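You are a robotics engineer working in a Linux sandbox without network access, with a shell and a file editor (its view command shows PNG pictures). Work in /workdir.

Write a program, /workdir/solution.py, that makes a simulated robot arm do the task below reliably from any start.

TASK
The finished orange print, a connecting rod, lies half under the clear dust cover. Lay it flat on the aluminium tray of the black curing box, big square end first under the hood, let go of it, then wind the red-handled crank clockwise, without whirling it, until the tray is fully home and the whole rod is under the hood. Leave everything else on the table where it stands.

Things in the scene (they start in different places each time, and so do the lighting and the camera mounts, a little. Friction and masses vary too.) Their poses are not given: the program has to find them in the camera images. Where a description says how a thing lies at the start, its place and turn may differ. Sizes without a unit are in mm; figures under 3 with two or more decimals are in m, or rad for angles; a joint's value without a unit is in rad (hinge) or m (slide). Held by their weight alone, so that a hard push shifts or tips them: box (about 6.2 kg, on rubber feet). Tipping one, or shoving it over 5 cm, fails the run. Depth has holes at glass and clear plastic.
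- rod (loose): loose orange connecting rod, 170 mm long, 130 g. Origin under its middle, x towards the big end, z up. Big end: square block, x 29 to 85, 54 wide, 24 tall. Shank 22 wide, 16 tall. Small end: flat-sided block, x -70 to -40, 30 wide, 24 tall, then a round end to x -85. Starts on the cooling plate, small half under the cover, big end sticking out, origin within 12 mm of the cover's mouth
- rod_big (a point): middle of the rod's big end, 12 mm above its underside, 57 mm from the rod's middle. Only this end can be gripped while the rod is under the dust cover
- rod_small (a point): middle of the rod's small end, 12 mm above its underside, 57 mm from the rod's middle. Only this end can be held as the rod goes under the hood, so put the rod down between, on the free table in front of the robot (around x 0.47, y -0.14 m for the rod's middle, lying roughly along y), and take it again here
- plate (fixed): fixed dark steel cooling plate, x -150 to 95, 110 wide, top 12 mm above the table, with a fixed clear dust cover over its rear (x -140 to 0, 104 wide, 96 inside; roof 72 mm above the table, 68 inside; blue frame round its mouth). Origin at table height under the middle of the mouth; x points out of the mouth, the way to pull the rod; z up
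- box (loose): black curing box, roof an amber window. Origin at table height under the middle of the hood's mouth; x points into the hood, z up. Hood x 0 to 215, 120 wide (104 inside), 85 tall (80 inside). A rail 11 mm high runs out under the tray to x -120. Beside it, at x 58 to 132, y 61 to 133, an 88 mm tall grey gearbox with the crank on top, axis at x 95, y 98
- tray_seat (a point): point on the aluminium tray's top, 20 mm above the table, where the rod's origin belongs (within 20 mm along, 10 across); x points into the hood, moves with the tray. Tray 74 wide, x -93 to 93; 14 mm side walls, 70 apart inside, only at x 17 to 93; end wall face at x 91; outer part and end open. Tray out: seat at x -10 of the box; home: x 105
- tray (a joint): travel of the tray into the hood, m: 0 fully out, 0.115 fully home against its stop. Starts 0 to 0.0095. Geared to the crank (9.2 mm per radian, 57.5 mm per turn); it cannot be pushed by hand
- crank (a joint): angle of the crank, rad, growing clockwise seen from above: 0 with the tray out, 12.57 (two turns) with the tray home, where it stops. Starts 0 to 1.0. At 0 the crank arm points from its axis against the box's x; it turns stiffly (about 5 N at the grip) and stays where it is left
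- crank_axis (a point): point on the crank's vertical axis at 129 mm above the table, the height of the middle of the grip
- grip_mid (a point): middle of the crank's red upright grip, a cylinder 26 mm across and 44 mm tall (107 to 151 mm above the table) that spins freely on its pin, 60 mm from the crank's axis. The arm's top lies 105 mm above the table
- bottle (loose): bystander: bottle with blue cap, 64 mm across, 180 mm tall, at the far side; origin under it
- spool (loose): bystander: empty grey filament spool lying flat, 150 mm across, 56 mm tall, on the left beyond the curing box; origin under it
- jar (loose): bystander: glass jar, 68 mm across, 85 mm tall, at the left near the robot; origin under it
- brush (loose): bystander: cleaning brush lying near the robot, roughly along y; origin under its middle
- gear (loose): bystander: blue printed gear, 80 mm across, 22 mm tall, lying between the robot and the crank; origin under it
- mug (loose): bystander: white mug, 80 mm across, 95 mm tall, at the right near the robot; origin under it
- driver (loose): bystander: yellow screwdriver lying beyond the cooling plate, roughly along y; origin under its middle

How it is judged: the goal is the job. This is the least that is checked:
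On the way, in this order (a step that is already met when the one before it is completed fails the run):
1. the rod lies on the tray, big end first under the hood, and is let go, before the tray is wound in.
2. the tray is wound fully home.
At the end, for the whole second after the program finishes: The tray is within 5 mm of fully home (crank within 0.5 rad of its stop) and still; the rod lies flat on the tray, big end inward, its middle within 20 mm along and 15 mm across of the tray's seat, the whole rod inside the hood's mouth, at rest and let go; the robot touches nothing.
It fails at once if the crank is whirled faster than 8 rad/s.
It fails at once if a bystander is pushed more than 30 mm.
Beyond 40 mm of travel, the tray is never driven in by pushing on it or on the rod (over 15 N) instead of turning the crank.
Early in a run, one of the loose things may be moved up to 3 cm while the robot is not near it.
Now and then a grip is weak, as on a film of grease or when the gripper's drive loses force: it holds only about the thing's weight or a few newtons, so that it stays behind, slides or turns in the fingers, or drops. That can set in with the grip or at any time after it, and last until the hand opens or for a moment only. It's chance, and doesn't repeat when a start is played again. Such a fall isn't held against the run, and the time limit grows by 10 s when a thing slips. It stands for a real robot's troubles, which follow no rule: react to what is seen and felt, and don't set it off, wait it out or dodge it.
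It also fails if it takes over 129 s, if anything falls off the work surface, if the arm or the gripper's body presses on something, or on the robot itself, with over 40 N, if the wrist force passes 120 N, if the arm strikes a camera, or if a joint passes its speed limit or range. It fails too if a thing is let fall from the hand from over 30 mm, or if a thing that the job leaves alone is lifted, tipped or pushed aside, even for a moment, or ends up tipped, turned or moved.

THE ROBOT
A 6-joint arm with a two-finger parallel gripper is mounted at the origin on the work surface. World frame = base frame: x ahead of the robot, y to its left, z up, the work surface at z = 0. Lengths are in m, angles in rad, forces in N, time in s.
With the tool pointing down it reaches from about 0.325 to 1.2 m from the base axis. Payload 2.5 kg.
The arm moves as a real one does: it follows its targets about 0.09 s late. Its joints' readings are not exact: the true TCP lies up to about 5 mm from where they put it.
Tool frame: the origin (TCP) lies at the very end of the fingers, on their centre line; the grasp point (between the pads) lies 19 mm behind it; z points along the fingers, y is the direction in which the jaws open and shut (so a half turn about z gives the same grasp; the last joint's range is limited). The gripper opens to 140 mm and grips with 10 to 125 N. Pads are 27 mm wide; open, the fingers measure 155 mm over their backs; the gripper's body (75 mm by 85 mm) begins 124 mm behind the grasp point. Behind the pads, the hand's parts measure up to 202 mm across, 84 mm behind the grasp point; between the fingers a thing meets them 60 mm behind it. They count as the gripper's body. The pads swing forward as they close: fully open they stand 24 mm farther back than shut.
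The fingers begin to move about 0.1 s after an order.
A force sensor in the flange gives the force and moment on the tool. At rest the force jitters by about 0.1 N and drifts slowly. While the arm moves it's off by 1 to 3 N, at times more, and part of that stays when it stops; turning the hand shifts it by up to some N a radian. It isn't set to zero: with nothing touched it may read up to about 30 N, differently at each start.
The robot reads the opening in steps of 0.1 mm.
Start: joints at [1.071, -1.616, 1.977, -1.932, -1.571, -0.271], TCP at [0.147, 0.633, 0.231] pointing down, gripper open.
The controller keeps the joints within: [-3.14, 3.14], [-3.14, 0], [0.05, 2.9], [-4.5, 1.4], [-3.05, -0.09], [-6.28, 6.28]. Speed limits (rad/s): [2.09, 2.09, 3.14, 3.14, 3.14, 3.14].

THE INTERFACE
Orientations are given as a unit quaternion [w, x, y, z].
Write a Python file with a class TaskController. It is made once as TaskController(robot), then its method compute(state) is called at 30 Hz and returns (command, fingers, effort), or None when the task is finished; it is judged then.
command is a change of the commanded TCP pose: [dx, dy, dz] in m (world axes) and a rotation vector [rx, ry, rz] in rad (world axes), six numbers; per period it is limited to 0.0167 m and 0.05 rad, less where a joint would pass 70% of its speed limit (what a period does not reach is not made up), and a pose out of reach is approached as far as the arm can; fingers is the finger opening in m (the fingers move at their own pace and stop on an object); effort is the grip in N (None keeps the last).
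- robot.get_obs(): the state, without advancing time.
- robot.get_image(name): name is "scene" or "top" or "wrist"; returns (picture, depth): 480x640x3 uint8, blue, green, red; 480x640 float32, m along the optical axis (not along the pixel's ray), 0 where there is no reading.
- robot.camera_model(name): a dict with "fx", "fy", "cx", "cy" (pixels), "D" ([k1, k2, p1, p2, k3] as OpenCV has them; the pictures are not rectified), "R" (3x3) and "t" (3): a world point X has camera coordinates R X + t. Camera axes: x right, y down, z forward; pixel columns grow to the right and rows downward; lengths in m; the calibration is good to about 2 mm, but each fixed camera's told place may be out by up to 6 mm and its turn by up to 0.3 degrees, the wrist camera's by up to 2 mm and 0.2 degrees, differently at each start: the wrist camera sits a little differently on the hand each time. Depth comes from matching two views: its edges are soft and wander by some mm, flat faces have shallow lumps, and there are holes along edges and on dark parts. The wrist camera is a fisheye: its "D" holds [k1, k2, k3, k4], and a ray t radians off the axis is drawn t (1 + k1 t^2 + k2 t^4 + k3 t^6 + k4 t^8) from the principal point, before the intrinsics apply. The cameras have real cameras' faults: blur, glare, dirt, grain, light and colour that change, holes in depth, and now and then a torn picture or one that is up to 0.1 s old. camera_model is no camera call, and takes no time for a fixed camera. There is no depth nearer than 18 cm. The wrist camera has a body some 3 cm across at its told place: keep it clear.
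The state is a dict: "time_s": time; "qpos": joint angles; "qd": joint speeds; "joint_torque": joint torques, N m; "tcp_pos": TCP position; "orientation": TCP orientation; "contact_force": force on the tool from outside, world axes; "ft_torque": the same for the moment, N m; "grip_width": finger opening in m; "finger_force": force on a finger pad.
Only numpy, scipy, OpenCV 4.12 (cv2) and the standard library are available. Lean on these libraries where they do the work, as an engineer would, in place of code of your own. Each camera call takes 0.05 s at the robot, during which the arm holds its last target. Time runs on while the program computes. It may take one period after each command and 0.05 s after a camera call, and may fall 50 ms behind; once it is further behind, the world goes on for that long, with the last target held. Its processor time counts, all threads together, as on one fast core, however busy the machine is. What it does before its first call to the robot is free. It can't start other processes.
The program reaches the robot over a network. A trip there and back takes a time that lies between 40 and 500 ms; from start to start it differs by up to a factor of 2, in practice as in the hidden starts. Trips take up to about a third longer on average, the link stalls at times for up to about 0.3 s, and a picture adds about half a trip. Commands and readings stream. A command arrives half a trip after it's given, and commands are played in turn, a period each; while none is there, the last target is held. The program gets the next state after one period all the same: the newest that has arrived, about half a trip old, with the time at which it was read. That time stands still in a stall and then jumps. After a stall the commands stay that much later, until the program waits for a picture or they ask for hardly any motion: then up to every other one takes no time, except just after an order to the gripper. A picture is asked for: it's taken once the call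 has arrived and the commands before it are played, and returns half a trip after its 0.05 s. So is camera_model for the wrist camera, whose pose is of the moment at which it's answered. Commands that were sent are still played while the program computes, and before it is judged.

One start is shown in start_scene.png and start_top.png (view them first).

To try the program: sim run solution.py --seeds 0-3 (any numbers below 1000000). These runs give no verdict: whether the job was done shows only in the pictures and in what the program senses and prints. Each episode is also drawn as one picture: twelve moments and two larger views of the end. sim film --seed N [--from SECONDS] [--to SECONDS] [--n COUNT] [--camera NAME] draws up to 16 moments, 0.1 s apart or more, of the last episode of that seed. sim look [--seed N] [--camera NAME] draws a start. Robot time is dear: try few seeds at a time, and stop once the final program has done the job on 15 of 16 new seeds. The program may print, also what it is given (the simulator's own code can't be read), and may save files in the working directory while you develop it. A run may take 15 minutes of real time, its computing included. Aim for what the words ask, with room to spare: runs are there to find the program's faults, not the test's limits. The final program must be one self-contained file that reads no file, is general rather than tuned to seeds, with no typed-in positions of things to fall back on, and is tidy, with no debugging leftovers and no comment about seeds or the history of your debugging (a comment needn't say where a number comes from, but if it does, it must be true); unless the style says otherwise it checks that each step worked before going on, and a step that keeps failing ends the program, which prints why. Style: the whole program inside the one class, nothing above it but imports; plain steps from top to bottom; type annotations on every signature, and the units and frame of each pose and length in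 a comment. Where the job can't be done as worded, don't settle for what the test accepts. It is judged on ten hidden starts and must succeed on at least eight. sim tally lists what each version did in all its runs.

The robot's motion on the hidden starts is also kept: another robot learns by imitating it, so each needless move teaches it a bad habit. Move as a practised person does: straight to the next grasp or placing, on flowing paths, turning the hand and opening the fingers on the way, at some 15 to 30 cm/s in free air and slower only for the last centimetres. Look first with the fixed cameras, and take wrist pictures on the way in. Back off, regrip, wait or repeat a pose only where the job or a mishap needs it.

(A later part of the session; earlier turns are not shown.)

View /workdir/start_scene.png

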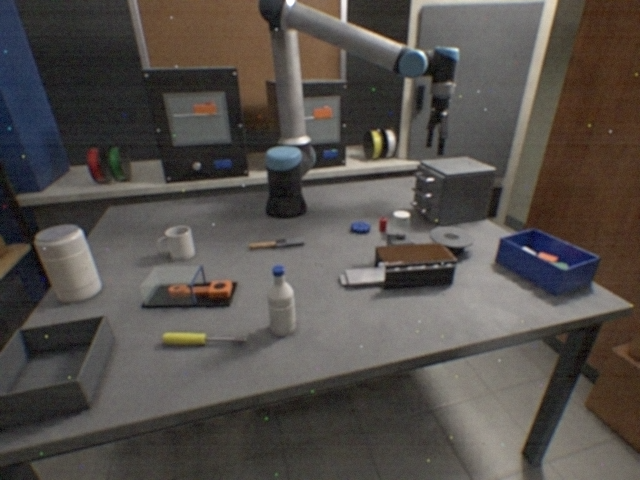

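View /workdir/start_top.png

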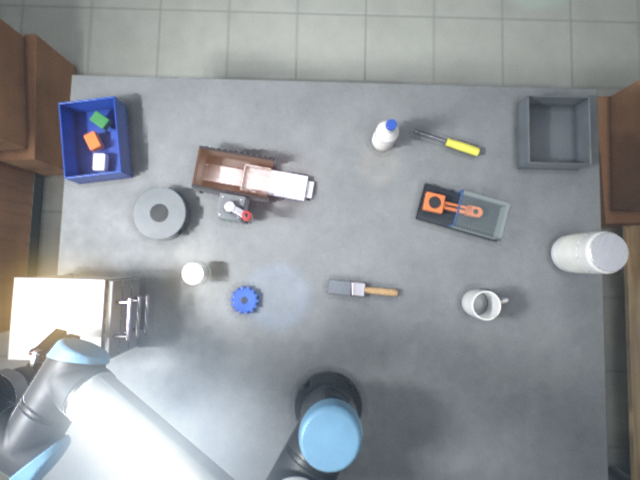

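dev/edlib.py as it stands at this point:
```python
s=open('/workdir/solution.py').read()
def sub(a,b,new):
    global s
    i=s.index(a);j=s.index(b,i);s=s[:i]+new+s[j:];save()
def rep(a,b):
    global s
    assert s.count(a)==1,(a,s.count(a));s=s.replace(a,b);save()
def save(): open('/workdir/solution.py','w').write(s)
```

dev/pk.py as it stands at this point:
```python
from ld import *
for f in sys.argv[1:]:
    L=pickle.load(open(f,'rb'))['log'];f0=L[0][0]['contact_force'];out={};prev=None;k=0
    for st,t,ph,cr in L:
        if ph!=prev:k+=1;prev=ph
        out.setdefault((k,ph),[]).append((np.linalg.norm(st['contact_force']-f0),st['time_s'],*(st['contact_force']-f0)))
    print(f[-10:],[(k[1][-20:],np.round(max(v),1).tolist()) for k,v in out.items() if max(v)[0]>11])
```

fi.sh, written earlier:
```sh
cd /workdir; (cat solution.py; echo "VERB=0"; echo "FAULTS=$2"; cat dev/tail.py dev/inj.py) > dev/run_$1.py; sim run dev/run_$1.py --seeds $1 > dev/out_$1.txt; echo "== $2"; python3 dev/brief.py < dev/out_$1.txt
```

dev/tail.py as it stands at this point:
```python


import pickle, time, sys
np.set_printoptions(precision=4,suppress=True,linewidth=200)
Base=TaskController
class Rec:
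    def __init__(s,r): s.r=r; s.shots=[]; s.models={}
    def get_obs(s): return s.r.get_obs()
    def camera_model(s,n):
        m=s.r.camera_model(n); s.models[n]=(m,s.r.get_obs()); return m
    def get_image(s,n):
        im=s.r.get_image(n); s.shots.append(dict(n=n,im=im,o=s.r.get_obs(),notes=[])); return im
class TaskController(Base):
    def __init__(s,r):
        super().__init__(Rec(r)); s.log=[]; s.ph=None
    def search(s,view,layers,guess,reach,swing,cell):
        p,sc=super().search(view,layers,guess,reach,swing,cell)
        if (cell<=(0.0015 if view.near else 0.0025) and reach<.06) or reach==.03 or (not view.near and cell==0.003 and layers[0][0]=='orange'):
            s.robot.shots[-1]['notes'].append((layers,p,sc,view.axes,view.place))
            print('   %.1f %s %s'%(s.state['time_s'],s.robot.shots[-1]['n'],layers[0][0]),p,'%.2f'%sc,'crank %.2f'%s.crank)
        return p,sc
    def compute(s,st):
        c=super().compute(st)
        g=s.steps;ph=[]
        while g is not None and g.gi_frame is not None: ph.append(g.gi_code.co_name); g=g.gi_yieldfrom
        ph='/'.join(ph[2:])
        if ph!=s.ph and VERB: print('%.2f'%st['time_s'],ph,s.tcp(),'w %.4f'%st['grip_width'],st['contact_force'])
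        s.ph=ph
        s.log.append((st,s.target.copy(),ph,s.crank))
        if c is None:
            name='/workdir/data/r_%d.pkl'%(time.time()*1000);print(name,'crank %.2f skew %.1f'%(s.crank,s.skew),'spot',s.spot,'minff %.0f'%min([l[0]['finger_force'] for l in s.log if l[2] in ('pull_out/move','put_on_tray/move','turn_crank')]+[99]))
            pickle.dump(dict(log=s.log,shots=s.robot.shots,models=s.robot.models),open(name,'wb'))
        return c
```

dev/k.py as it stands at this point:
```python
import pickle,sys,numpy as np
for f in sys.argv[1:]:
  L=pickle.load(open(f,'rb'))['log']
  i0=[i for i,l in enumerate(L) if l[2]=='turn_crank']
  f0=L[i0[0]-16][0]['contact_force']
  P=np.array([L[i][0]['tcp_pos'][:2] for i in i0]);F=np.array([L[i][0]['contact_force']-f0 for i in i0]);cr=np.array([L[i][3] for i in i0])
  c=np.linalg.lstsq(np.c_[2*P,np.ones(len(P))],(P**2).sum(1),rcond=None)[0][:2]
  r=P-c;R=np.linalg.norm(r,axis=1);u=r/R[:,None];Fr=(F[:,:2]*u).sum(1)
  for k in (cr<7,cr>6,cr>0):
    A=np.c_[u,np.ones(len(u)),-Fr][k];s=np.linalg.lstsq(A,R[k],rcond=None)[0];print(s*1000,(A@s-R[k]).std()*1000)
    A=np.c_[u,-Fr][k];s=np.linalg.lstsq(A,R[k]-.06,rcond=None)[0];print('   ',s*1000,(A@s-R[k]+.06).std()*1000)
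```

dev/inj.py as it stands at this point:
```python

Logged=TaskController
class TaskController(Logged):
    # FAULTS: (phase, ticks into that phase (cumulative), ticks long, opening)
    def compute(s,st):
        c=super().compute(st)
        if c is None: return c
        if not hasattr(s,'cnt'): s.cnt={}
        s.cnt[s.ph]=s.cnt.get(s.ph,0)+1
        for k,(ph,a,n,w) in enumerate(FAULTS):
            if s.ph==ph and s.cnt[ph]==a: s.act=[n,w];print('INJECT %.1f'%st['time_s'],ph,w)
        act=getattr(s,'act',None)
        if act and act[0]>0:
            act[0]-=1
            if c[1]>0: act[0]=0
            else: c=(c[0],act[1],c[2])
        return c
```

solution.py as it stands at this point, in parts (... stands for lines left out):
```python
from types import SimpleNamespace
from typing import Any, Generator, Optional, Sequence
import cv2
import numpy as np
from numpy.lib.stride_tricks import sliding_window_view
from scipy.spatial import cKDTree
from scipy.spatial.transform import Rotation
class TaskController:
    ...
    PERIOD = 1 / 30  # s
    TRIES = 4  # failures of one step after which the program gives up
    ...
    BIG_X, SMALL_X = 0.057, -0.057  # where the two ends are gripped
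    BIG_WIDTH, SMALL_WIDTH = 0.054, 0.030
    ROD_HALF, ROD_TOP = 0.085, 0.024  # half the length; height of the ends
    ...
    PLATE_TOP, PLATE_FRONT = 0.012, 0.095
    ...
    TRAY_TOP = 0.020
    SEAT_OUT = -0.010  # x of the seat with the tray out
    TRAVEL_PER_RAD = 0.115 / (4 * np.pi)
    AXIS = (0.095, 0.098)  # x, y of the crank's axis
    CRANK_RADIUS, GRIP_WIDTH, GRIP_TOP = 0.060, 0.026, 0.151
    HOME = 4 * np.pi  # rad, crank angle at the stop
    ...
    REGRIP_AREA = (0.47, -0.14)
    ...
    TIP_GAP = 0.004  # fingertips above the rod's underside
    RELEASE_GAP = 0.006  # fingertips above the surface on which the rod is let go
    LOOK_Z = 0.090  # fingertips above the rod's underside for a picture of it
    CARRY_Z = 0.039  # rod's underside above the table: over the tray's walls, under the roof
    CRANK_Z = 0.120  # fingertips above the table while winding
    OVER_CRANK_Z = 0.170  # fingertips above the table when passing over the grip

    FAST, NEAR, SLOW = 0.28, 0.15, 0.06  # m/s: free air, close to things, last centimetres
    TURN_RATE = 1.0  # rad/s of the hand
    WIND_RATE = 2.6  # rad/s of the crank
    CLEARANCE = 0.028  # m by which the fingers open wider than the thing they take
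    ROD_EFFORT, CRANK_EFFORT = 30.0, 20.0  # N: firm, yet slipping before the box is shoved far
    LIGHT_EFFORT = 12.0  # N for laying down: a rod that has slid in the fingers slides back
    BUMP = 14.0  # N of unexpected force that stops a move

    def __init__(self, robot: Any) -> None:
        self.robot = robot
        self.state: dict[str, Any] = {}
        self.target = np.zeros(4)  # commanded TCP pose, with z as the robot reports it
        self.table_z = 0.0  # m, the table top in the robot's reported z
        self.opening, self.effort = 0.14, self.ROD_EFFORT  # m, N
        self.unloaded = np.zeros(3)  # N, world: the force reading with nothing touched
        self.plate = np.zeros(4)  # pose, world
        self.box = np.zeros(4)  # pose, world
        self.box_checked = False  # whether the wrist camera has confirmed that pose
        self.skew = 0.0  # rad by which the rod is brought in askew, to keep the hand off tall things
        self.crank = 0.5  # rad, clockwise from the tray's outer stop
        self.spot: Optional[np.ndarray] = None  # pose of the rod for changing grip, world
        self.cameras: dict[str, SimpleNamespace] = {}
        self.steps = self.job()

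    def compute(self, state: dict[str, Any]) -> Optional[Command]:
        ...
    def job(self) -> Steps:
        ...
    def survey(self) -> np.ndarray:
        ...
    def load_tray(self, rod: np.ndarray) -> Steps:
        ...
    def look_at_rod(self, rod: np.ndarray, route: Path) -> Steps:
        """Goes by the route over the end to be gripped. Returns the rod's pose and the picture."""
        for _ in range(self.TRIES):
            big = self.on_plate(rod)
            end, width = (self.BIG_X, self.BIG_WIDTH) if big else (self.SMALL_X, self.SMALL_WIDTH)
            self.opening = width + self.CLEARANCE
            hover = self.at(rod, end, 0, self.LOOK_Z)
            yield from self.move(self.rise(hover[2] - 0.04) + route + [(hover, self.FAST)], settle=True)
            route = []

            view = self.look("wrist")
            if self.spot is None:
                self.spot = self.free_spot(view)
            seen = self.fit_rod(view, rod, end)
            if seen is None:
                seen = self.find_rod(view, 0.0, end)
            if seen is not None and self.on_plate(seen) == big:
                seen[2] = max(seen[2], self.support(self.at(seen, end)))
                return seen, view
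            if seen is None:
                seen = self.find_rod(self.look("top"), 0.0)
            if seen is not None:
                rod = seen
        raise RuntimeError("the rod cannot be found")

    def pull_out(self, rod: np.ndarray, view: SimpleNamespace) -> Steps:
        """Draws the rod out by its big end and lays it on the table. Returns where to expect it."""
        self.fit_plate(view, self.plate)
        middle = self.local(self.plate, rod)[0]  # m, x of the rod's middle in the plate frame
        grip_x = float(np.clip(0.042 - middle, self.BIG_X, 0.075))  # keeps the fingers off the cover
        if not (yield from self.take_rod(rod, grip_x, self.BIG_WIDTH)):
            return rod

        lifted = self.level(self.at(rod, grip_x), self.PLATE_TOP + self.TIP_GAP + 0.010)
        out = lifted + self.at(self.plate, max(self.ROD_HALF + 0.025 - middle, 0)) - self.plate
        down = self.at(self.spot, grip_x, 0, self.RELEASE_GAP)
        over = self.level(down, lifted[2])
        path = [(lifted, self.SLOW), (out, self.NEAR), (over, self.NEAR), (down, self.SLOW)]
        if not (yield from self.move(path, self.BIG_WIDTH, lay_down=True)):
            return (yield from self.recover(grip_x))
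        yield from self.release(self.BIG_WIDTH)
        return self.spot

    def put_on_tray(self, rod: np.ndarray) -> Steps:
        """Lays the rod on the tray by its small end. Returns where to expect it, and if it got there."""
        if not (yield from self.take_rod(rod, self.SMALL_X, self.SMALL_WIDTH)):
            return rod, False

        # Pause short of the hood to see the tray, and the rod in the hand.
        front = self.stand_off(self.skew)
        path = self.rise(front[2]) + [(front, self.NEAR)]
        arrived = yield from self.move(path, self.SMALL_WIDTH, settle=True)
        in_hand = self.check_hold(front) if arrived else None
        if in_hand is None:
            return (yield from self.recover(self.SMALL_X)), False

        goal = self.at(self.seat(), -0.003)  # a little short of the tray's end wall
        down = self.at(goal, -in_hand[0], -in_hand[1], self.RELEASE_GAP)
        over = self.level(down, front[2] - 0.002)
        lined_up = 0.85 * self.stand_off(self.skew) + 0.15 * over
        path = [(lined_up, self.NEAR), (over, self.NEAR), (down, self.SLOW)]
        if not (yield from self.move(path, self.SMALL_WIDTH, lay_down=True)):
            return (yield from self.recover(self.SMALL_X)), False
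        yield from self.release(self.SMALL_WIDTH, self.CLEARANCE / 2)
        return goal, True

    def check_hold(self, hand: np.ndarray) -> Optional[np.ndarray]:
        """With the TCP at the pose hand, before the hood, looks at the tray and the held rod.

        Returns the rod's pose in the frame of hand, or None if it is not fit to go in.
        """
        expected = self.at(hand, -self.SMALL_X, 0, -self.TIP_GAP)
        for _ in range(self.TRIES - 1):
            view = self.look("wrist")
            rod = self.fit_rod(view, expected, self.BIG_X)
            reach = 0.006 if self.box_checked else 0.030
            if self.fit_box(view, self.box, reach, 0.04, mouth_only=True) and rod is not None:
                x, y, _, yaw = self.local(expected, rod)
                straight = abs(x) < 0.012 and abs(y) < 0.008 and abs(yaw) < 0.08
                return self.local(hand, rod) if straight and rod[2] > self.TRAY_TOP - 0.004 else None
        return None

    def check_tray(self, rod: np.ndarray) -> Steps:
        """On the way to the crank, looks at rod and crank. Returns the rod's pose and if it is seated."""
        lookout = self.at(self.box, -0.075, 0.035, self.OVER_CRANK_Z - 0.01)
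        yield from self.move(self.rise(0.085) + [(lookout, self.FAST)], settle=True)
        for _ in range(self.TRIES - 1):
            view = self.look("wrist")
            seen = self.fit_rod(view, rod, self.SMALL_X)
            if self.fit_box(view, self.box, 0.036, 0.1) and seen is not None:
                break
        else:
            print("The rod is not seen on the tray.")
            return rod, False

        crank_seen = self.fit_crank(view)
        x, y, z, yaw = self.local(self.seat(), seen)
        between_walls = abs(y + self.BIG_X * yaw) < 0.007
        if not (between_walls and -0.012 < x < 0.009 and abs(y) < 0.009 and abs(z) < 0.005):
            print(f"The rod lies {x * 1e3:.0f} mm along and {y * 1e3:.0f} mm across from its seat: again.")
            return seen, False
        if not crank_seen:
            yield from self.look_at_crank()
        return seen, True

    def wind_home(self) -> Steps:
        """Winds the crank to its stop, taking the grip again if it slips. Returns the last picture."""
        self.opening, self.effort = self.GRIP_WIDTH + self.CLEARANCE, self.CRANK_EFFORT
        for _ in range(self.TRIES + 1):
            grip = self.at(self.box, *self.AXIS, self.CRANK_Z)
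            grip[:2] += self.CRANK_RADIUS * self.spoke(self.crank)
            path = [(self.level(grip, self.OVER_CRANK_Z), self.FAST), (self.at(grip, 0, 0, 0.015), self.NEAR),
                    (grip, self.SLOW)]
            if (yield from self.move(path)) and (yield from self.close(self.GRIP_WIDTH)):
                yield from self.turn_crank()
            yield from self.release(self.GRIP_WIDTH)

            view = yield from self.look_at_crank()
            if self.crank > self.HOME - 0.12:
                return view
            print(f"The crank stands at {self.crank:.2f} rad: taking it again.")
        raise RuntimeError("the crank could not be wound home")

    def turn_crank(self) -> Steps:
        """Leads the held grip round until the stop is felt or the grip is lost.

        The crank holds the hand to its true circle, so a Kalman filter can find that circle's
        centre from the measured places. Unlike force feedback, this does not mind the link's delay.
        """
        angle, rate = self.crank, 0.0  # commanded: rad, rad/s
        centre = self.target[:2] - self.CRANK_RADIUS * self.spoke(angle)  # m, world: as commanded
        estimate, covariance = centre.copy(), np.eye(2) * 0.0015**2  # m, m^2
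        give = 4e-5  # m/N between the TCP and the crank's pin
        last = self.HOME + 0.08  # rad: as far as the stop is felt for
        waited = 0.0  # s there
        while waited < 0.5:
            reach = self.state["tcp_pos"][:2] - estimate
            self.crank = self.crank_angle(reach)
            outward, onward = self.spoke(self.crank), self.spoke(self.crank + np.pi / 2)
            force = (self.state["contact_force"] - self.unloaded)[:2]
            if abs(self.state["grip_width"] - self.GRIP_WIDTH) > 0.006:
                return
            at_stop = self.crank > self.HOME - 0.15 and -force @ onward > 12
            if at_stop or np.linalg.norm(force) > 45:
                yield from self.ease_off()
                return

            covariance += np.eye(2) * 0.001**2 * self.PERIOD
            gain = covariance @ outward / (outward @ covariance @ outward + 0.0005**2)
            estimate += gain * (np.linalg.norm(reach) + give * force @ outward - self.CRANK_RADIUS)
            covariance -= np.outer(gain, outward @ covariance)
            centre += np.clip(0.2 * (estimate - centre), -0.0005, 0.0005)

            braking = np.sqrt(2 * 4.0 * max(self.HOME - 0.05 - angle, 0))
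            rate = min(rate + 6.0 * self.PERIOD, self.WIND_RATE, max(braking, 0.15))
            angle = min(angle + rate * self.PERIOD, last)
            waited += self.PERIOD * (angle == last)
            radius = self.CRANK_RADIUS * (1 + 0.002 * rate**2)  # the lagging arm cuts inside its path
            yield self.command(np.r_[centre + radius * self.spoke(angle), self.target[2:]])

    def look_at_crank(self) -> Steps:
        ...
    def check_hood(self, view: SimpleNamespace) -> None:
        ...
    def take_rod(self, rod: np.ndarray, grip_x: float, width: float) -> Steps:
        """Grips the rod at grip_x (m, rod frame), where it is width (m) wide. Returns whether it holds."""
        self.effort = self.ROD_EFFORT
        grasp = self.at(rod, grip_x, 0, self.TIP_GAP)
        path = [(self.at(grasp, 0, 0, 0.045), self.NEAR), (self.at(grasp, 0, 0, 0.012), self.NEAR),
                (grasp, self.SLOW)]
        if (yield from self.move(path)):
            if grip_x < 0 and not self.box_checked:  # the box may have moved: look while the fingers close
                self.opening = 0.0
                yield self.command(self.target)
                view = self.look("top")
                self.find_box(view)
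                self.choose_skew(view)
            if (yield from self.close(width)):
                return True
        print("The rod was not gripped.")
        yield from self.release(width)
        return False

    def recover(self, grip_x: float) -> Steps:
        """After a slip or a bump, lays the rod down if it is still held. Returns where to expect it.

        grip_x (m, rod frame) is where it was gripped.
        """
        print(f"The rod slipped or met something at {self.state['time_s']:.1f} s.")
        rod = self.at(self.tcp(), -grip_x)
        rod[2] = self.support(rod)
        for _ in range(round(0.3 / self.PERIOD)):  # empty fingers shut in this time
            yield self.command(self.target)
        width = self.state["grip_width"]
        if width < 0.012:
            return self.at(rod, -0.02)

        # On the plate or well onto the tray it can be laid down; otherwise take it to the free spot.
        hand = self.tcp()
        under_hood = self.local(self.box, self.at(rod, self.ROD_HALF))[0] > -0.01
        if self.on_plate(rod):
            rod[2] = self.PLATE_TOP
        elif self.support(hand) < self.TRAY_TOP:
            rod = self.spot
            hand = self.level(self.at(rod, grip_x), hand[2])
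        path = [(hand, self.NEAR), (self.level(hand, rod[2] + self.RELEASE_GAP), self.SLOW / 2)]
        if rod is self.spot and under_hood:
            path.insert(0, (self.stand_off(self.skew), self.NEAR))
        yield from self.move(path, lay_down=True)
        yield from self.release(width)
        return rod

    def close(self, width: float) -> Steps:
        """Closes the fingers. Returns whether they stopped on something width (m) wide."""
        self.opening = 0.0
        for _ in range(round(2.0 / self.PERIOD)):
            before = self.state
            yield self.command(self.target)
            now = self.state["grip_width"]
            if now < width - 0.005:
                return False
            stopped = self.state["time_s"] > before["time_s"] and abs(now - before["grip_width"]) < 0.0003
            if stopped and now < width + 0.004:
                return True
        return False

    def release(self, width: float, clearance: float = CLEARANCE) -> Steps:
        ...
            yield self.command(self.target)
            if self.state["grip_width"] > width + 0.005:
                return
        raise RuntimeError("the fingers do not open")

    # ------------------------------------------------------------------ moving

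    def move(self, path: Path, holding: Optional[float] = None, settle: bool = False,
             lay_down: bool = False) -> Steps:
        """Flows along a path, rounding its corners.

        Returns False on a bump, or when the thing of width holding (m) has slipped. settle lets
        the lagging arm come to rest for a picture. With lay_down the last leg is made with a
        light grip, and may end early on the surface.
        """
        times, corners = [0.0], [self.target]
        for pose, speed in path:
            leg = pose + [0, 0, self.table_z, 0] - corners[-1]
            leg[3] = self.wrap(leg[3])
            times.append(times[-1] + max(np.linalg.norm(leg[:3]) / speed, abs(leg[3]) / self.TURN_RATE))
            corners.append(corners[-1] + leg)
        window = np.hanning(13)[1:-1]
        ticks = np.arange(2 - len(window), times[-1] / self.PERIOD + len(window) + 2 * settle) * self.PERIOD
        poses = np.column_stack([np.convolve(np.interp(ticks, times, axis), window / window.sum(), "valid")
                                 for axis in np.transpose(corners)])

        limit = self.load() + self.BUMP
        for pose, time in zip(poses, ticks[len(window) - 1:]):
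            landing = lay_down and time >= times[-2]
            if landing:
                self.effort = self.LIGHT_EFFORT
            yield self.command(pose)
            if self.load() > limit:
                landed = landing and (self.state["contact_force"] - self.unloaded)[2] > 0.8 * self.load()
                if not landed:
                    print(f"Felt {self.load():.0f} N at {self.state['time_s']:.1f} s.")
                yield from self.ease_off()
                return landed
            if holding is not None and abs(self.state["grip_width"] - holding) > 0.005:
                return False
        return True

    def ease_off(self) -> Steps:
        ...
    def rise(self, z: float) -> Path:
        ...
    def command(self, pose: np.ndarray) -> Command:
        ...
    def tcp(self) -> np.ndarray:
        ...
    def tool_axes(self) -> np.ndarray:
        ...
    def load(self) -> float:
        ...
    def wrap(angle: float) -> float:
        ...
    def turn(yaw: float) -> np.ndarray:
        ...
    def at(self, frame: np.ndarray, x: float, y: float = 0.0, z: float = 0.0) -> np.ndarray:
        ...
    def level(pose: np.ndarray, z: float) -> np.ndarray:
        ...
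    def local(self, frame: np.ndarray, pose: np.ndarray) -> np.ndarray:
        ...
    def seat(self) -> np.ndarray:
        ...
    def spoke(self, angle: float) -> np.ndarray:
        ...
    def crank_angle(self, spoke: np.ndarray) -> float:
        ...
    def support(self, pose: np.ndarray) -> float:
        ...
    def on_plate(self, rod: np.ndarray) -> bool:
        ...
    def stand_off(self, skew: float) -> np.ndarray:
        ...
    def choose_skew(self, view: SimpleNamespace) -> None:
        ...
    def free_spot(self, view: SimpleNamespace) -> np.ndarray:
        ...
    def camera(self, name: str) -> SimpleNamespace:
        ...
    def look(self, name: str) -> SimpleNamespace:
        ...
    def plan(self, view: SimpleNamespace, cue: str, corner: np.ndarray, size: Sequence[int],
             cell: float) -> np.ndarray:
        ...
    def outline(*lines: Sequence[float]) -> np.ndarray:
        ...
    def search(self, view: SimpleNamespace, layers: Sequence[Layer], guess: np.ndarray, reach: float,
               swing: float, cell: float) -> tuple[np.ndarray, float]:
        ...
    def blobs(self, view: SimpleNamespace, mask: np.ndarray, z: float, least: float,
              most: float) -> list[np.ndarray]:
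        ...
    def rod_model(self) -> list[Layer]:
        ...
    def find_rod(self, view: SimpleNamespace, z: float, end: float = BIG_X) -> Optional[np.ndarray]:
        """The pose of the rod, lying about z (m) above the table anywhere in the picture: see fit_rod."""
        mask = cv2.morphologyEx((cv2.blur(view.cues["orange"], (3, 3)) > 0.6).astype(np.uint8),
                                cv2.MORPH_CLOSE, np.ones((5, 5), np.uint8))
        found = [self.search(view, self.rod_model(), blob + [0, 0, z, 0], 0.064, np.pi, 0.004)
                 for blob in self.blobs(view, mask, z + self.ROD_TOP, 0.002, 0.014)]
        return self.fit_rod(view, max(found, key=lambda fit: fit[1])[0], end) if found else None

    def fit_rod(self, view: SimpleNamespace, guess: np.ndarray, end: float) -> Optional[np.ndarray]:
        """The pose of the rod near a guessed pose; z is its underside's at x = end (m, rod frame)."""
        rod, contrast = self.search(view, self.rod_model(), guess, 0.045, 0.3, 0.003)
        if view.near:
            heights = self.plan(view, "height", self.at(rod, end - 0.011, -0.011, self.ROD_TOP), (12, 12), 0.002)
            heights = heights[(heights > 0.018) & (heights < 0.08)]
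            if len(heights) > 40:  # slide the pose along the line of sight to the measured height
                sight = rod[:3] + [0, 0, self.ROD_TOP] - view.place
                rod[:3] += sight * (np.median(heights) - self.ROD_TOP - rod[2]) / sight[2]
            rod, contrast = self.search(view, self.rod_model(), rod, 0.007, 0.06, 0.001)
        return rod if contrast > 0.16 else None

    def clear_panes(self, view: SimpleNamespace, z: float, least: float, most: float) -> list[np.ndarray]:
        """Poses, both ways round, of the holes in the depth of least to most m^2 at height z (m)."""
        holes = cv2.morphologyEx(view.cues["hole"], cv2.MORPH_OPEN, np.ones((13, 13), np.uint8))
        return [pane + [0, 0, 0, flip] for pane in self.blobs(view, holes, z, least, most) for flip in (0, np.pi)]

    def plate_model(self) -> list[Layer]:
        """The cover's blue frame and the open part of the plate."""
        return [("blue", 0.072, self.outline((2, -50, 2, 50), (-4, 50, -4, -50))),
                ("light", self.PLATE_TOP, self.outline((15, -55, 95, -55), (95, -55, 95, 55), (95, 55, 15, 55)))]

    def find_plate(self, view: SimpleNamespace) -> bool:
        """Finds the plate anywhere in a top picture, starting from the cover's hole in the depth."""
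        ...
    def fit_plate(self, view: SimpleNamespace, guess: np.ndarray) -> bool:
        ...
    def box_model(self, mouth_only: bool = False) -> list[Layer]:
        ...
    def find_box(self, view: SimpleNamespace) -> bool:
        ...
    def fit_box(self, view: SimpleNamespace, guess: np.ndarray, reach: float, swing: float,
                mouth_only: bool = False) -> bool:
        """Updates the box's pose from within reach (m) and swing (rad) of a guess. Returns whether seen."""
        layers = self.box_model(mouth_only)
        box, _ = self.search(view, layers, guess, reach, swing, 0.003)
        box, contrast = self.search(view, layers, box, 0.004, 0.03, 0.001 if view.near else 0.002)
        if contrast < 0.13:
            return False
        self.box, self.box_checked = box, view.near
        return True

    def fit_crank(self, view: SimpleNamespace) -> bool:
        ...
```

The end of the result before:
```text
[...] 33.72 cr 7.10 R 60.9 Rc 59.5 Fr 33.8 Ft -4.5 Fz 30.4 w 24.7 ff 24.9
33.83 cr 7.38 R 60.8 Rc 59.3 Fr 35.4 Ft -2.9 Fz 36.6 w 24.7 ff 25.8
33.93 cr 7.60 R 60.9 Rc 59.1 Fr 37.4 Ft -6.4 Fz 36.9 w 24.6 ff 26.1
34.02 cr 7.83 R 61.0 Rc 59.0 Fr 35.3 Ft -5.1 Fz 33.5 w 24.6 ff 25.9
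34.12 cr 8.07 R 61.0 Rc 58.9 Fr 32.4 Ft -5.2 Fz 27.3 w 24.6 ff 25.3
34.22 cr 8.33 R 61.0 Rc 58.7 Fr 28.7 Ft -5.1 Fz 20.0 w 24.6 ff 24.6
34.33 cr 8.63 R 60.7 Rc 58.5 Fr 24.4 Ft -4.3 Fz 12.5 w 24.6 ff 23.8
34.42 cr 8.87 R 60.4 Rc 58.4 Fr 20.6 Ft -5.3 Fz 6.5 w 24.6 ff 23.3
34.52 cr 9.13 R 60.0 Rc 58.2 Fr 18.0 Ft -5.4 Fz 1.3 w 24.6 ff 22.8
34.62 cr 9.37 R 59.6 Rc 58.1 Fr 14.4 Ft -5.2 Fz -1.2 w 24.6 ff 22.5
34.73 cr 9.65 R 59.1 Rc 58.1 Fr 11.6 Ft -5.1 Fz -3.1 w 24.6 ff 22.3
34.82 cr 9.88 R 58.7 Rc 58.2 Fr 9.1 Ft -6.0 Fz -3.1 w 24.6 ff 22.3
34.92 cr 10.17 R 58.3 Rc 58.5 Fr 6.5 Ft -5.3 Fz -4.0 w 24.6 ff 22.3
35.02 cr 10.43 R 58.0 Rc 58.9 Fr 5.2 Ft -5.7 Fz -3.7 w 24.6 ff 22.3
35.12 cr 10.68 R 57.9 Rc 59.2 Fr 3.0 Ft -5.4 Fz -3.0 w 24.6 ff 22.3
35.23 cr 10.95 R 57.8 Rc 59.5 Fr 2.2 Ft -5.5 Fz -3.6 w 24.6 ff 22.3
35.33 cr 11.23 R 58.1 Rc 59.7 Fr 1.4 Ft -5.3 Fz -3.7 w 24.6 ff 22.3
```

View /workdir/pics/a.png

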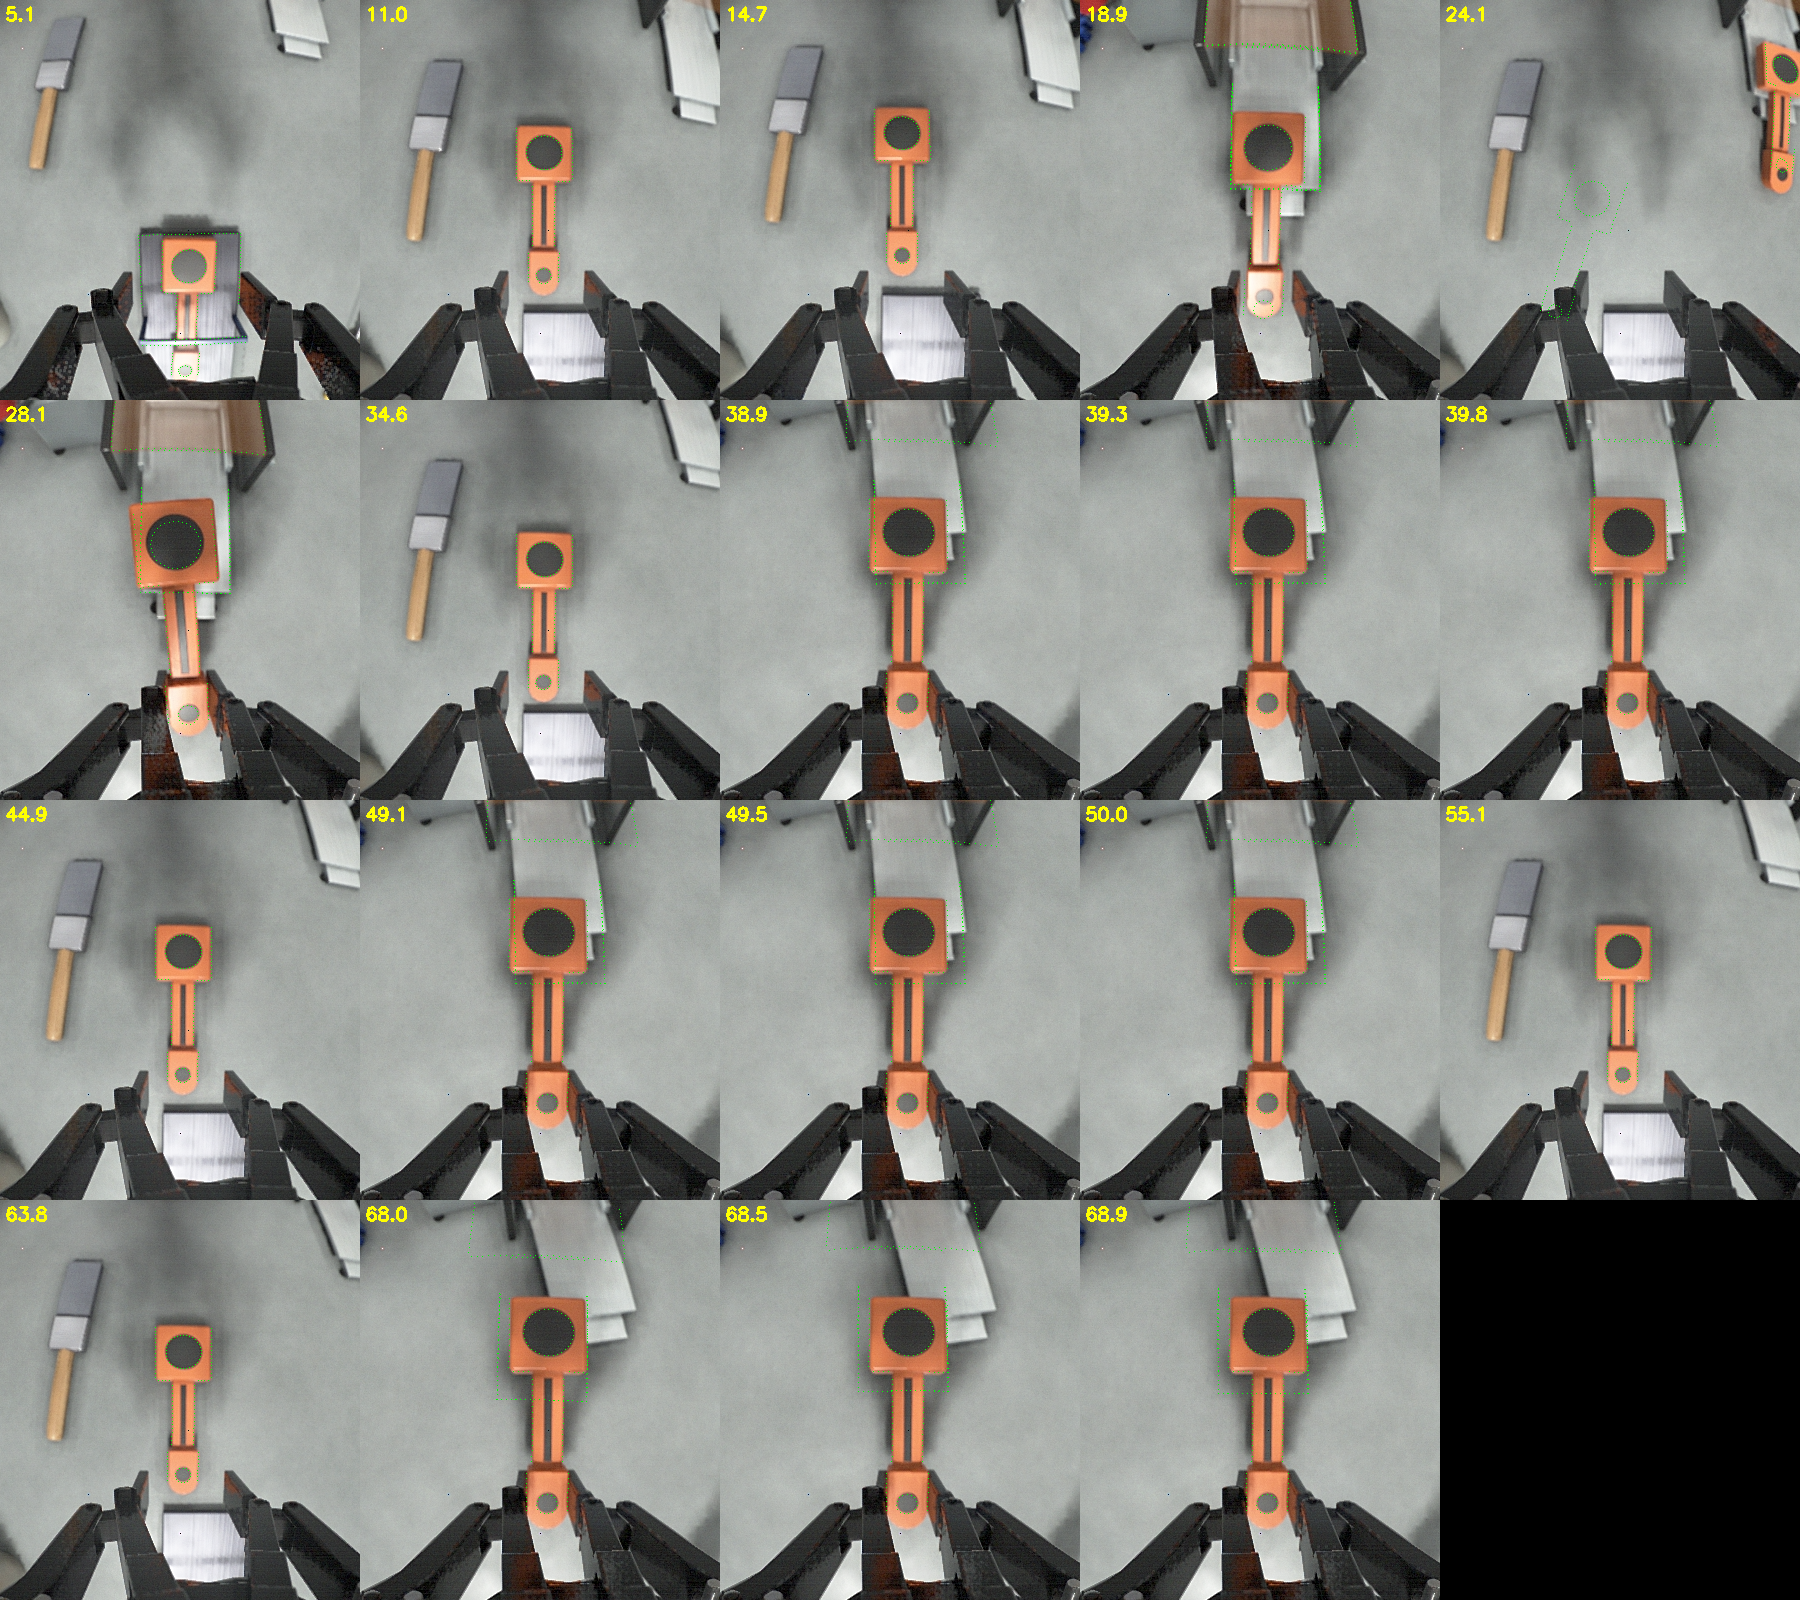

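```bash
cd /workdir/dev; cat > toy.py <<'E'
import numpy as np,itertools
def run(q0,qf,give,slow,delay,slipat,slip,rng):
    dt=1/30;u=lambda a:np.array([np.cos(a),np.sin(a)])
    c=rng.normal(0,.0012,2);c0=None;bias=rng.normal(0,1.2,2);ang=0;rate=0;cen=np.zeros(2);est=cen.copy();P=np.eye(2)*.0015**2
    x=.06*u(0);x2=x.copy();cmds=[x.copy()]*delay;meas=[(x.copy(),np.zeros(2))]*delay;Fs=[];moved=np.zeros(2);done=False;n=0
    while ang<12:
        n+=1;cmd=cmds.pop(0)
        for _ in range(4): x2+=(cmd-x2)*dt/4/.048; x+=(x2-x)*dt/4/.048
        if ang>slipat+1 and not done: c=c+[slip,0];done=True
        r=x-c;d=np.linalg.norm(r);r/=d;F=(.06-d)/1.0e-4
        if abs(F)>32: e=-(F-np.sign(F)*32)*1e-4*r;c=c+e;moved+=e;F=np.sign(F)*32
        Fs.append(abs(F));meas.append((x+F*6e-5*r,F*r+bias+rng.normal(0,.5,2)));p,f=meas.pop(0)
        re=p-est;o=re/np.linalg.norm(re);fr=f@o
        P+=np.eye(2)*(q0**2+(qf*fr)**2)*dt;g=P@o/(o@P@o+.0005**2);est=est+g*(np.linalg.norm(re)+give*fr-.06);P-=np.outer(g,o@P)
        cen=cen+np.clip(.3*(est-cen),-.001,.001)
        top=2.6*np.clip(1.5-abs(fr)/slow,.25,1);rate=np.clip(top,rate-8*dt,rate+6*dt);ang+=rate*dt
        cmds.append(cen+.06*(1+.002*rate**2)*u(ang))
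    return np.mean(Fs),np.linalg.norm(moved)*1e3,n*dt
for q0,qf,give,slow in itertools.product([.001],[0,.0002,.0006],[4e-5,7e-5],[1e9,16]):
    o=[]
    for slip in (0,.007):
        rng=np.random.default_rng(0);o+=list(np.mean([run(q0,qf,give,slow,d,a,slip,rng) for d in (3,5,7) for a in (1,2,3,4)],0))
    print(q0,qf,give,slow,np.round(o,1))
E
python3 toy.py
```

```text
0.001 0 4e-05 1000000000.0 [1.8 0.  4.8 9.  3.6 4.8]
0.001 0 4e-05 16 [2.3 0.  5.  8.4 3.4 5.8]
0.001 0 7e-05 1000000000.0 [ 2.   0.   4.8 10.5  3.5  4.8]
0.001 0 7e-05 16 [2.7 0.  5.  8.  3.4 5.8]
0.001 0.0002 4e-05 1000000000.0 [1.8 0.  4.8 8.8 3.7 4.8]
0.001 0.0002 4e-05 16 [2.3 0.  5.  7.8 3.3 5.7]
0.001 0.0002 7e-05 1000000000.0 [ 2.1  0.   4.8 10.1  3.5  4.8]
0.001 0.0002 7e-05 16 [2.3 0.  4.9 7.4 2.9 5.6]
0.001 0.0006 4e-05 1000000000.0 [1.8 0.  4.8 8.3 3.5 4.8]
0.001 0.0006 4e-05 16 [1.8 0.  4.9 7.6 3.4 5.7]
0.001 0.0006 7e-05 1000000000.0 [2.2 0.  4.8 9.6 3.4 4.8]
0.001 0.0006 7e-05 16 [1.8 0.  4.9 7.4 3.1 5.6]
```

```bash
cd /workdir/dev; python3 - <<'E'
from edlib import *
rep('''    LIGHT_EFFORT = 12.0  # N for laying down: a rod that has slid in the fingers slides back
''','''    EASE = 0.0008  # m by which the fingers ease for laying down, so that a slipped rod slides back
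''')
rep(": firm, yet slipping before the box is shoved far","")
rep('''        self.box_checked = False  # whether the wrist camera has confirmed that pose
''','')
rep("        self.box, self.box_checked = box, view.near\n","        self.box = box\n")
rep('''        self.unloaded = np.zeros(3)''','''        self.held_width = 0.0  # m, the opening when the last grip had closed
        self.unloaded = np.zeros(3)''')
rep('''            if stopped and now < width + 0.004:
''','''            if stopped and now < width + 0.004:
                self.held_width = now
''')
rep('''        self.effort = self.ROD_EFFORT
''','')
rep('''            if grip_x < 0 and not self.box_checked:  # the box may have moved: look while the fingers close
''','''            if grip_x < 0 and np.linalg.norm((grasp - self.box)[:2]) > 0.2:
                # The box may have been moved, and the arm does not hide it: look while the fingers close.
''')
rep('''            if landing:
                self.effort = self.LIGHT_EFFORT
''','''            if landing and self.opening == 0.0:
                self.opening = min(self.held_width, self.state["grip_width"]) + self.EASE
''')
rep('''        Returns False on a bump, or when the thing of width holding (m) has slipped. settle lets
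        the lagging arm come to rest for a picture. With lay_down the last leg is made with a
        light grip, and may end early on the surface.''','''        Returns False on a bump, or if holding and the rod has slipped. settle lets the lagging
        arm come to rest for a picture. With lay_down the last leg is made with a light grip,
        and may end early on the surface.''')
rep('''holding: Optional[float] = None, settle: bool = False,
             lay_down''','''holding: bool = False, settle: bool = False, lay_down''')
rep('''            if holding is not None and abs(self.state["grip_width"] - holding) > 0.005:
                return False
''','''            # A slack grip lets the rod swing down, which matters unless it is about to be laid down.
            slack = not lay_down and self.state["finger_force"] < 0.5 * self.effort
            if holding and (slack or abs(self.state["grip_width"] - self.held_width) > 0.005):
                return False
''')
rep("self.move(path, self.BIG_WIDTH, lay","self.move(path, holding=True, lay")
rep("self.move(path, self.SMALL_WIDTH, lay","self.move(path, holding=True, lay")
rep('''        path = self.rise(front[2]) + [(front, self.NEAR)]
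        arrived = yield from self.move(path, self.SMALL_WIDTH, settle=True)
''','''        way = self.level(self.at(rod, self.SMALL_X), front[2]) - front
        way[3] = self.wrap(way[3])
        edge = front + way * min(1.0, 0.08 / np.linalg.norm(way[:2]))  # the big end nears the tray here
        path = self.rise(front[2]) + [(edge, self.CARRY), (front, self.NEAR * 2 / 3)]
        arrived = yield from self.move(path, holding=True, settle=True)
''')
rep("FAST, NEAR, SLOW = 0.28, 0.15, 0.06  # m/s: free air, close to things, last centimetres","# Speeds in m/s: in free air, with the rod, close to things, for the last centimetres.\n    FAST, CARRY, NEAR, SLOW = 0.28, 0.20, 0.15, 0.06")
rep("(out, self.NEAR), (over, self.NEAR), (down","(out, self.NEAR), (over, self.CARRY), (down")
sub('''        for _ in range(self.TRIES - 1):
            view = self.look("wrist")
            rod = self.fit_rod(view, expected''',"    def check_tray",'''        for _ in range(2):
            view = self.look("wrist")
            rod = self.fit_rod(view, expected, self.BIG_X)
            z = None if rod is None else self.underside(view, rod, self.BIG_X)
            if self.fit_box(view, self.box, 0.03, 0.09, mouth_only=True) and z is not None:
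                x, y, _, yaw = self.local(expected, rod)
                straight = abs(x) < 0.012 and abs(y) < 0.006 and abs(yaw) < 0.06
                passes = self.TRAY_TOP - 0.003 < z < self.CARRY_Z + 0.010  # over the tray, under the roof
                return self.local(hand, rod) if straight and passes else None
        return None

''')
rep('''            if seen is not None and self.on_plate(seen) == big:
''','''            overhead = seen is not None and np.all(np.abs(self.local(rod, seen)) < [0.06, 0.06, 0.06, 0.35])
            if overhead and self.on_plate(seen) == big:
''')
sub("    def fit_rod(","    def clear_panes",'''    def fit_rod(self, view: SimpleNamespace, guess: np.ndarray, end: float) -> Optional[np.ndarray]:
        """The pose of the rod near a guessed pose; z is its underside's at x = end (m, rod frame)."""
        rod, contrast = self.search(view, self.rod_model(), guess, 0.045, 0.3, 0.003)
        if view.near:
            z = self.underside(view, rod, end)
            if z is not None:  # slide the pose along the line of sight to that height
                sight = rod[:3] + [0, 0, self.ROD_TOP] - view.place
                rod[:3] += sight * (z - rod[2]) / sight[2]
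            rod, contrast = self.search(view, self.rod_model(), rod, 0.007, 0.06, 0.001)
        return rod if contrast > 0.16 else None

    def underside(self, view: SimpleNamespace, rod: np.ndarray, end: float) -> Optional[float]:
        """The height (m) of the rod's underside at x = end (m, rod frame), if the depth shows it."""
        half = 0.37 * (self.BIG_WIDTH if end > 0 else self.SMALL_WIDTH)
        heights = self.plan(view, "height", self.at(rod, end - half, -half, self.ROD_TOP), (13, 13), half / 6)
        heights = heights[(heights > 0.018) & (heights < 0.09)]
        return float(np.median(heights)) - self.ROD_TOP if len(heights) > 40 else None

''')
sub("    def recover(","    def close(",'''    def recover(self, grip_x: float) -> Steps:
        """After a slip or a bump, lays the rod down if it is still held. Returns where to expect it.

        grip_x (m, rod frame) is where it was gripped.
        """
        print(f"The rod slipped or met something at {self.state['time_s']:.1f} s.")
        lost = self.at(self.tcp(), -grip_x - 0.02)
        for _ in range(round(0.4 / self.PERIOD)):  # the arm stops, and empty fingers shut
            yield self.command(self.target)
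        width, hand = self.state["grip_width"], self.tcp()
        if width < self.EMPTY:
            return self.level(lost, self.support(lost))

        # Lay it down where it is if both ends have the same support; otherwise on the free spot.
        rod, path = self.at(hand, -grip_x), []
        ends = [self.at(rod, x) for x in (self.SMALL_X, self.BIG_X)]
        on_tray = all(self.support(end) == self.TRAY_TOP for end in ends)
        if self.on_plate(rod) and grip_x > 0:
            rod[2] = self.support(hand)
        elif on_tray:
            rod[2] = self.TRAY_TOP
        else:
            if self.local(self.box, ends[1])[0] > -0.045:  # back out of the hood first
                path.append((self.stand_off(self.skew), self.NEAR))
            rod, hand = self.spot, self.level(self.at(self.spot, grip_x), hand[2])
        down = self.level(hand, rod[2] + self.RELEASE_GAP)
        low = self.level(hand, min(hand[2], down[2] + 0.016))
        yield from self.move(path + [(hand, self.NEAR), (low, self.SLOW), (down, self.SLOW / 2)], lay_down=True)
        if self.tcp()[2] > self.support(self.tcp()) + 0.028:  # stopped on the way: never let go high up
            yield from self.move([(self.level(self.tcp(), self.support(self.tcp()) + 0.015), self.SLOW / 2)])
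        yield from self.release(width)
        return rod

''')
rep('''    ROD_EFFORT, CRANK''','''    EMPTY = 0.012  # m: fingers closer than this hold nothing
    ROD_EFFORT, CRANK''')
rep('''        self.opening, self.effort = self.GRIP_WIDTH + self.CLEARANCE, self.CRANK_EFFORT
        for _ in range(self.TRIES + 1):
''','''        for _ in range(self.TRIES + 1):
            self.opening, self.effort = self.GRIP_WIDTH + self.CLEARANCE, self.CRANK_EFFORT
''')
rep('''            yield from self.release(self.GRIP_WIDTH)
''','''            if self.state["grip_width"] > self.EMPTY:
                yield from self.release(self.GRIP_WIDTH)
''')
rep("np.linalg.norm(force) > 45","np.linalg.norm(force) > 35")
rep('''            covariance += np.eye(2) * 0.001**2 * self.PERIOD
''','''            strain = abs(force @ outward)  # N: high when the grip has shifted in the fingers
            covariance += np.eye(2) * (0.001**2 + (0.0004 * strain)**2) * self.PERIOD
''')
rep("centre += np.clip(0.2 * (estimate - centre), -0.0005, 0.0005)","centre += np.clip(0.3 * (estimate - centre), -0.001, 0.001)")
rep('''            rate = min(rate + 6.0 * self.PERIOD, self.WIND_RATE, max(braking, 0.15))
''','''            easing = max(self.WIND_RATE * np.clip(1.6 - strain / 16, 0.25, 1), rate - 8.0 * self.PERIOD)
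            rate = min(rate + 6.0 * self.PERIOD, easing, max(braking, 0.15))
''')
E
sed -i 's/if c\[1\]>0: act\[0\]=0/if c[1]>0.001 and s.ph.endswith("release"): act[0]=0/' inj.py
cd ..; P="'pull_out/move'"; Q="'put_on_tray/move'"; C="'turn_crank'"
sh dev/fi.sh 51 "[($P,1,10,0.06),($Q,25,8,0.0301),($C,62,3,0.029)]" > dev/o1 &
sh dev/fi.sh 52 "[($P,32,10,0.0541),($Q,1,300,0.0299),($C,62,3,0.0262)]" > dev/o2 &
sh dev/fi.sh 53 "[($P,55,6,0.0541),($Q,55,5,0.032),($C,100,300,0.0259)]" > dev/o3 &
sh dev/fi.sh 54 "[($Q,85,6,0.0302),($C,20,6,0.0261)]" > dev/o4 & wait; cat dev/o[1-4]; python3 dev/pk.py $(grep -ho '/workdir/data/r_[0-9]*.pkl' dev/o[1-4])
```

```text
== [('pull_out/move',1,10,0.06),('put_on_tray/move',25,8,0.0301),('turn_crank',62,3,0.029)]
seed 51: ran (40.77 s, 0.06 s of it while the program computed)
   {'wrist_N': 37.95, 'joint_speed': 0.38}
    INJECT 6.7 pull_out/move 0.06
    The rod slipped or met something at 7.1 s.
    INJECT 17.6 put_on_tray/move 0.0301
    The rod slipped or met something at 17.9 s.
    INJECT 32.5 turn_crank 0.029
    Done: the tray is home with the rod under the hood.
    /workdir/data/r_1799221165524.pkl crank 12.56 skew 0.0 spot [ 0.49   -0.14    0.      1.4874] minff 0
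      tamber:.35,.33,.35 tred:.29,.26,.25 tblue:.46 torange:.37 worange:.35,.35,.43,.44,.48,.36,.38 wblue:.33,.32 wamber:.43,.40,.40,.39 wred:.49,.54
1 run
== [('pull_out/move',32,10,0.0541),('put_on_tray/move',1,300,0.0299),('turn_crank',62,3,0.0262)]
seed 52: ran (36.67 s, 0.05 s of it while the program computed)
   {'wrist_N': 32.48, 'joint_speed': 0.35}
    INJECT 7.8 pull_out/move 0.0541
    INJECT 12.8 put_on_tray/move 0.0299
    The rod slipped or met something at 13.2 s.
    INJECT 27.7 turn_crank 0.0262
    Done: the tray is home with the rod under the hood.
    /workdir/data/r_1799221162375.pkl crank 12.56 skew 0.0 spot [ 0.47   -0.14    0.      1.2961] minff 1
      tamber:.30,.33,.31 tred:.28,.21,.23 tblue:.43 torange:.44 worange:.34,.46,.46,.48,.39,.37 wblue:.35 wamber:.36,.36,.38,.38 wred:.47,.54
1 run
== [('pull_out/move',55,6,0.0541),('put_on_tray/move',55,5,0.032),('turn_crank',100,300,0.0259)]
seed 53: ran (49.64 s, 0.06 s of it while the program computed)
   {'wrist_N': 20.31, 'joint_speed': 0.37}
    INJECT 8.5 pull_out/move 0.0541
    INJECT 14.2 put_on_tray/move 0.032
    The rod slipped or met something at 15.1 s.
    The rod slipped or met something at 19.8 s.
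    INJECT 37.5 turn_crank 0.0259
    The crank stands at 10.68 rad: taking it again.
    Done: the tray is home with the rod under the hood.
    /workdir/data/r_1799221173501.pkl crank 12.55 skew 0.0 spot [ 0.47   -0.13    0.      1.7933] minff 0
      tamber:.32,.34,.30 tred:.34,.35,.34 tblue:.26 torange:.44 worange:.34,.48,.36,.37,.32,.32,.48,.48,.39,.41 wblue:.29 wamber:.39,.34,.30,.28,.30,.28,.40,.36,.40,.38,.38 wred:.48,.47,.55
1 run
== [('put_on_tray/move',85,6,0.0302),('turn_crank',20,6,0.0261)]
seed 54: ran (50.22 s, 0.06 s of it while the program computed)
   {'wrist_N': 28.26, 'joint_speed': 0.41}
    Felt 42 N at 13.9 s.
    The rod slipped or met something at 14.1 s.
    INJECT 21.2 put_on_tray/move 0.0302
    The rod slipped or met something at 21.7 s.
    INJECT 36.6 turn_crank 0.0261
    The crank stands at 1.39 rad: taking it again.
    Done: the tray is home with the rod under the hood.
    /workdir/data/r_1799221180625.pkl crank 12.56 skew 0.0 spot [ 0.47   -0.14    0.      1.4607] minff 0
      tamber:.31,.32,.31,.30 tred:.25,.24,.21,.22 tblue:.45 torange:.36 worange:.32,.46,.45,.45,.51,.35,.32 wblue:.47 wamber:.39,.39,.42,.35,.38 wred:.49,.55,.54
1 run
165524.pkl [('ecover/move/ease_off', [35.9, 8.0, -4.8, 7.7, 34.7]), ('_out/recover/release', [39.0, 8.1, -8.4, 3.9, 37.9]), ('put_on_tray/recover', [23.2, 18.2, -22.3, -6.1, 1.8]), ('on_tray/recover/move', [17.5, 18.5, -17.2, -2.8, 1.8]), ('tray/recover/release', [15.8, 20.4, -3.2, 3.3, 15.1]), ('put_on_tray/release', [13.1, 27.0, -4.4, 1.6, 12.2]), ('turn_crank', [38.0, 34.3, -22.1, -10.8, 28.9]), ('turn_crank/ease_off', [15.4, 37.5, 14.9, -0.2, -3.6]), ('release', [24.5, 37.6, 22.3, -0.5, -10.2])]
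162375.pkl [('pull_out/release', [25.9, 9.3, -4.4, 2.8, 25.3]), ('_tray/take_rod/close', [14.7, 12.7, -0.1, 2.5, 14.5]), ('turn_crank', [32.4, 30.0, -19.4, -9.3, 24.3]), ('turn_crank/ease_off', [17.1, 33.3, 15.4, -3.3, -6.8]), ('release', [22.8, 33.4, 19.8, -4.0, -10.4])]
173501.pkl [('turn_crank', [15.1, 38.7, -13.4, -5.3, 4.6]), ('turn_crank/ease_off', [15.3, 46.3, 14.3, 3.1, -4.7]), ('release', [21.5, 46.4, 19.2, 5.1, -8.2])]
180625.pkl [('l_out/take_rod/close', [13.9, 6.5, 5.0, 3.4, 12.5]), ('_tray/take_rod/close', [15.7, 12.3, 3.0, 1.2, 15.3]), ('put_on_tray/move', [11.4, 13.8, -11.1, -2.5, -1.2]), ('n_tray/move/ease_off', [41.2, 13.9, -14.6, -38.0, 6.7]), ('put_on_tray/recover', [22.2, 14.1, -2.1, -22.0, 2.9]), ('_tray/take_rod/close', [13.4, 20.0, -1.9, 2.7, 13.0]), ('tray/recover/release', [29.0, 25.2, -3.0, 4.3, 28.6]), ('turn_crank', [14.7, 37.0, 12.8, 1.3, -7.1]), ('turn_crank', [14.1, 46.9, 11.4, 2.4, -7.9]), ('turn_crank/ease_off', [20.6, 47.0, 16.3, 3.0, -12.1]), ('release', [25.0, 47.0, 19.6, 4.1, -15.0])]
```

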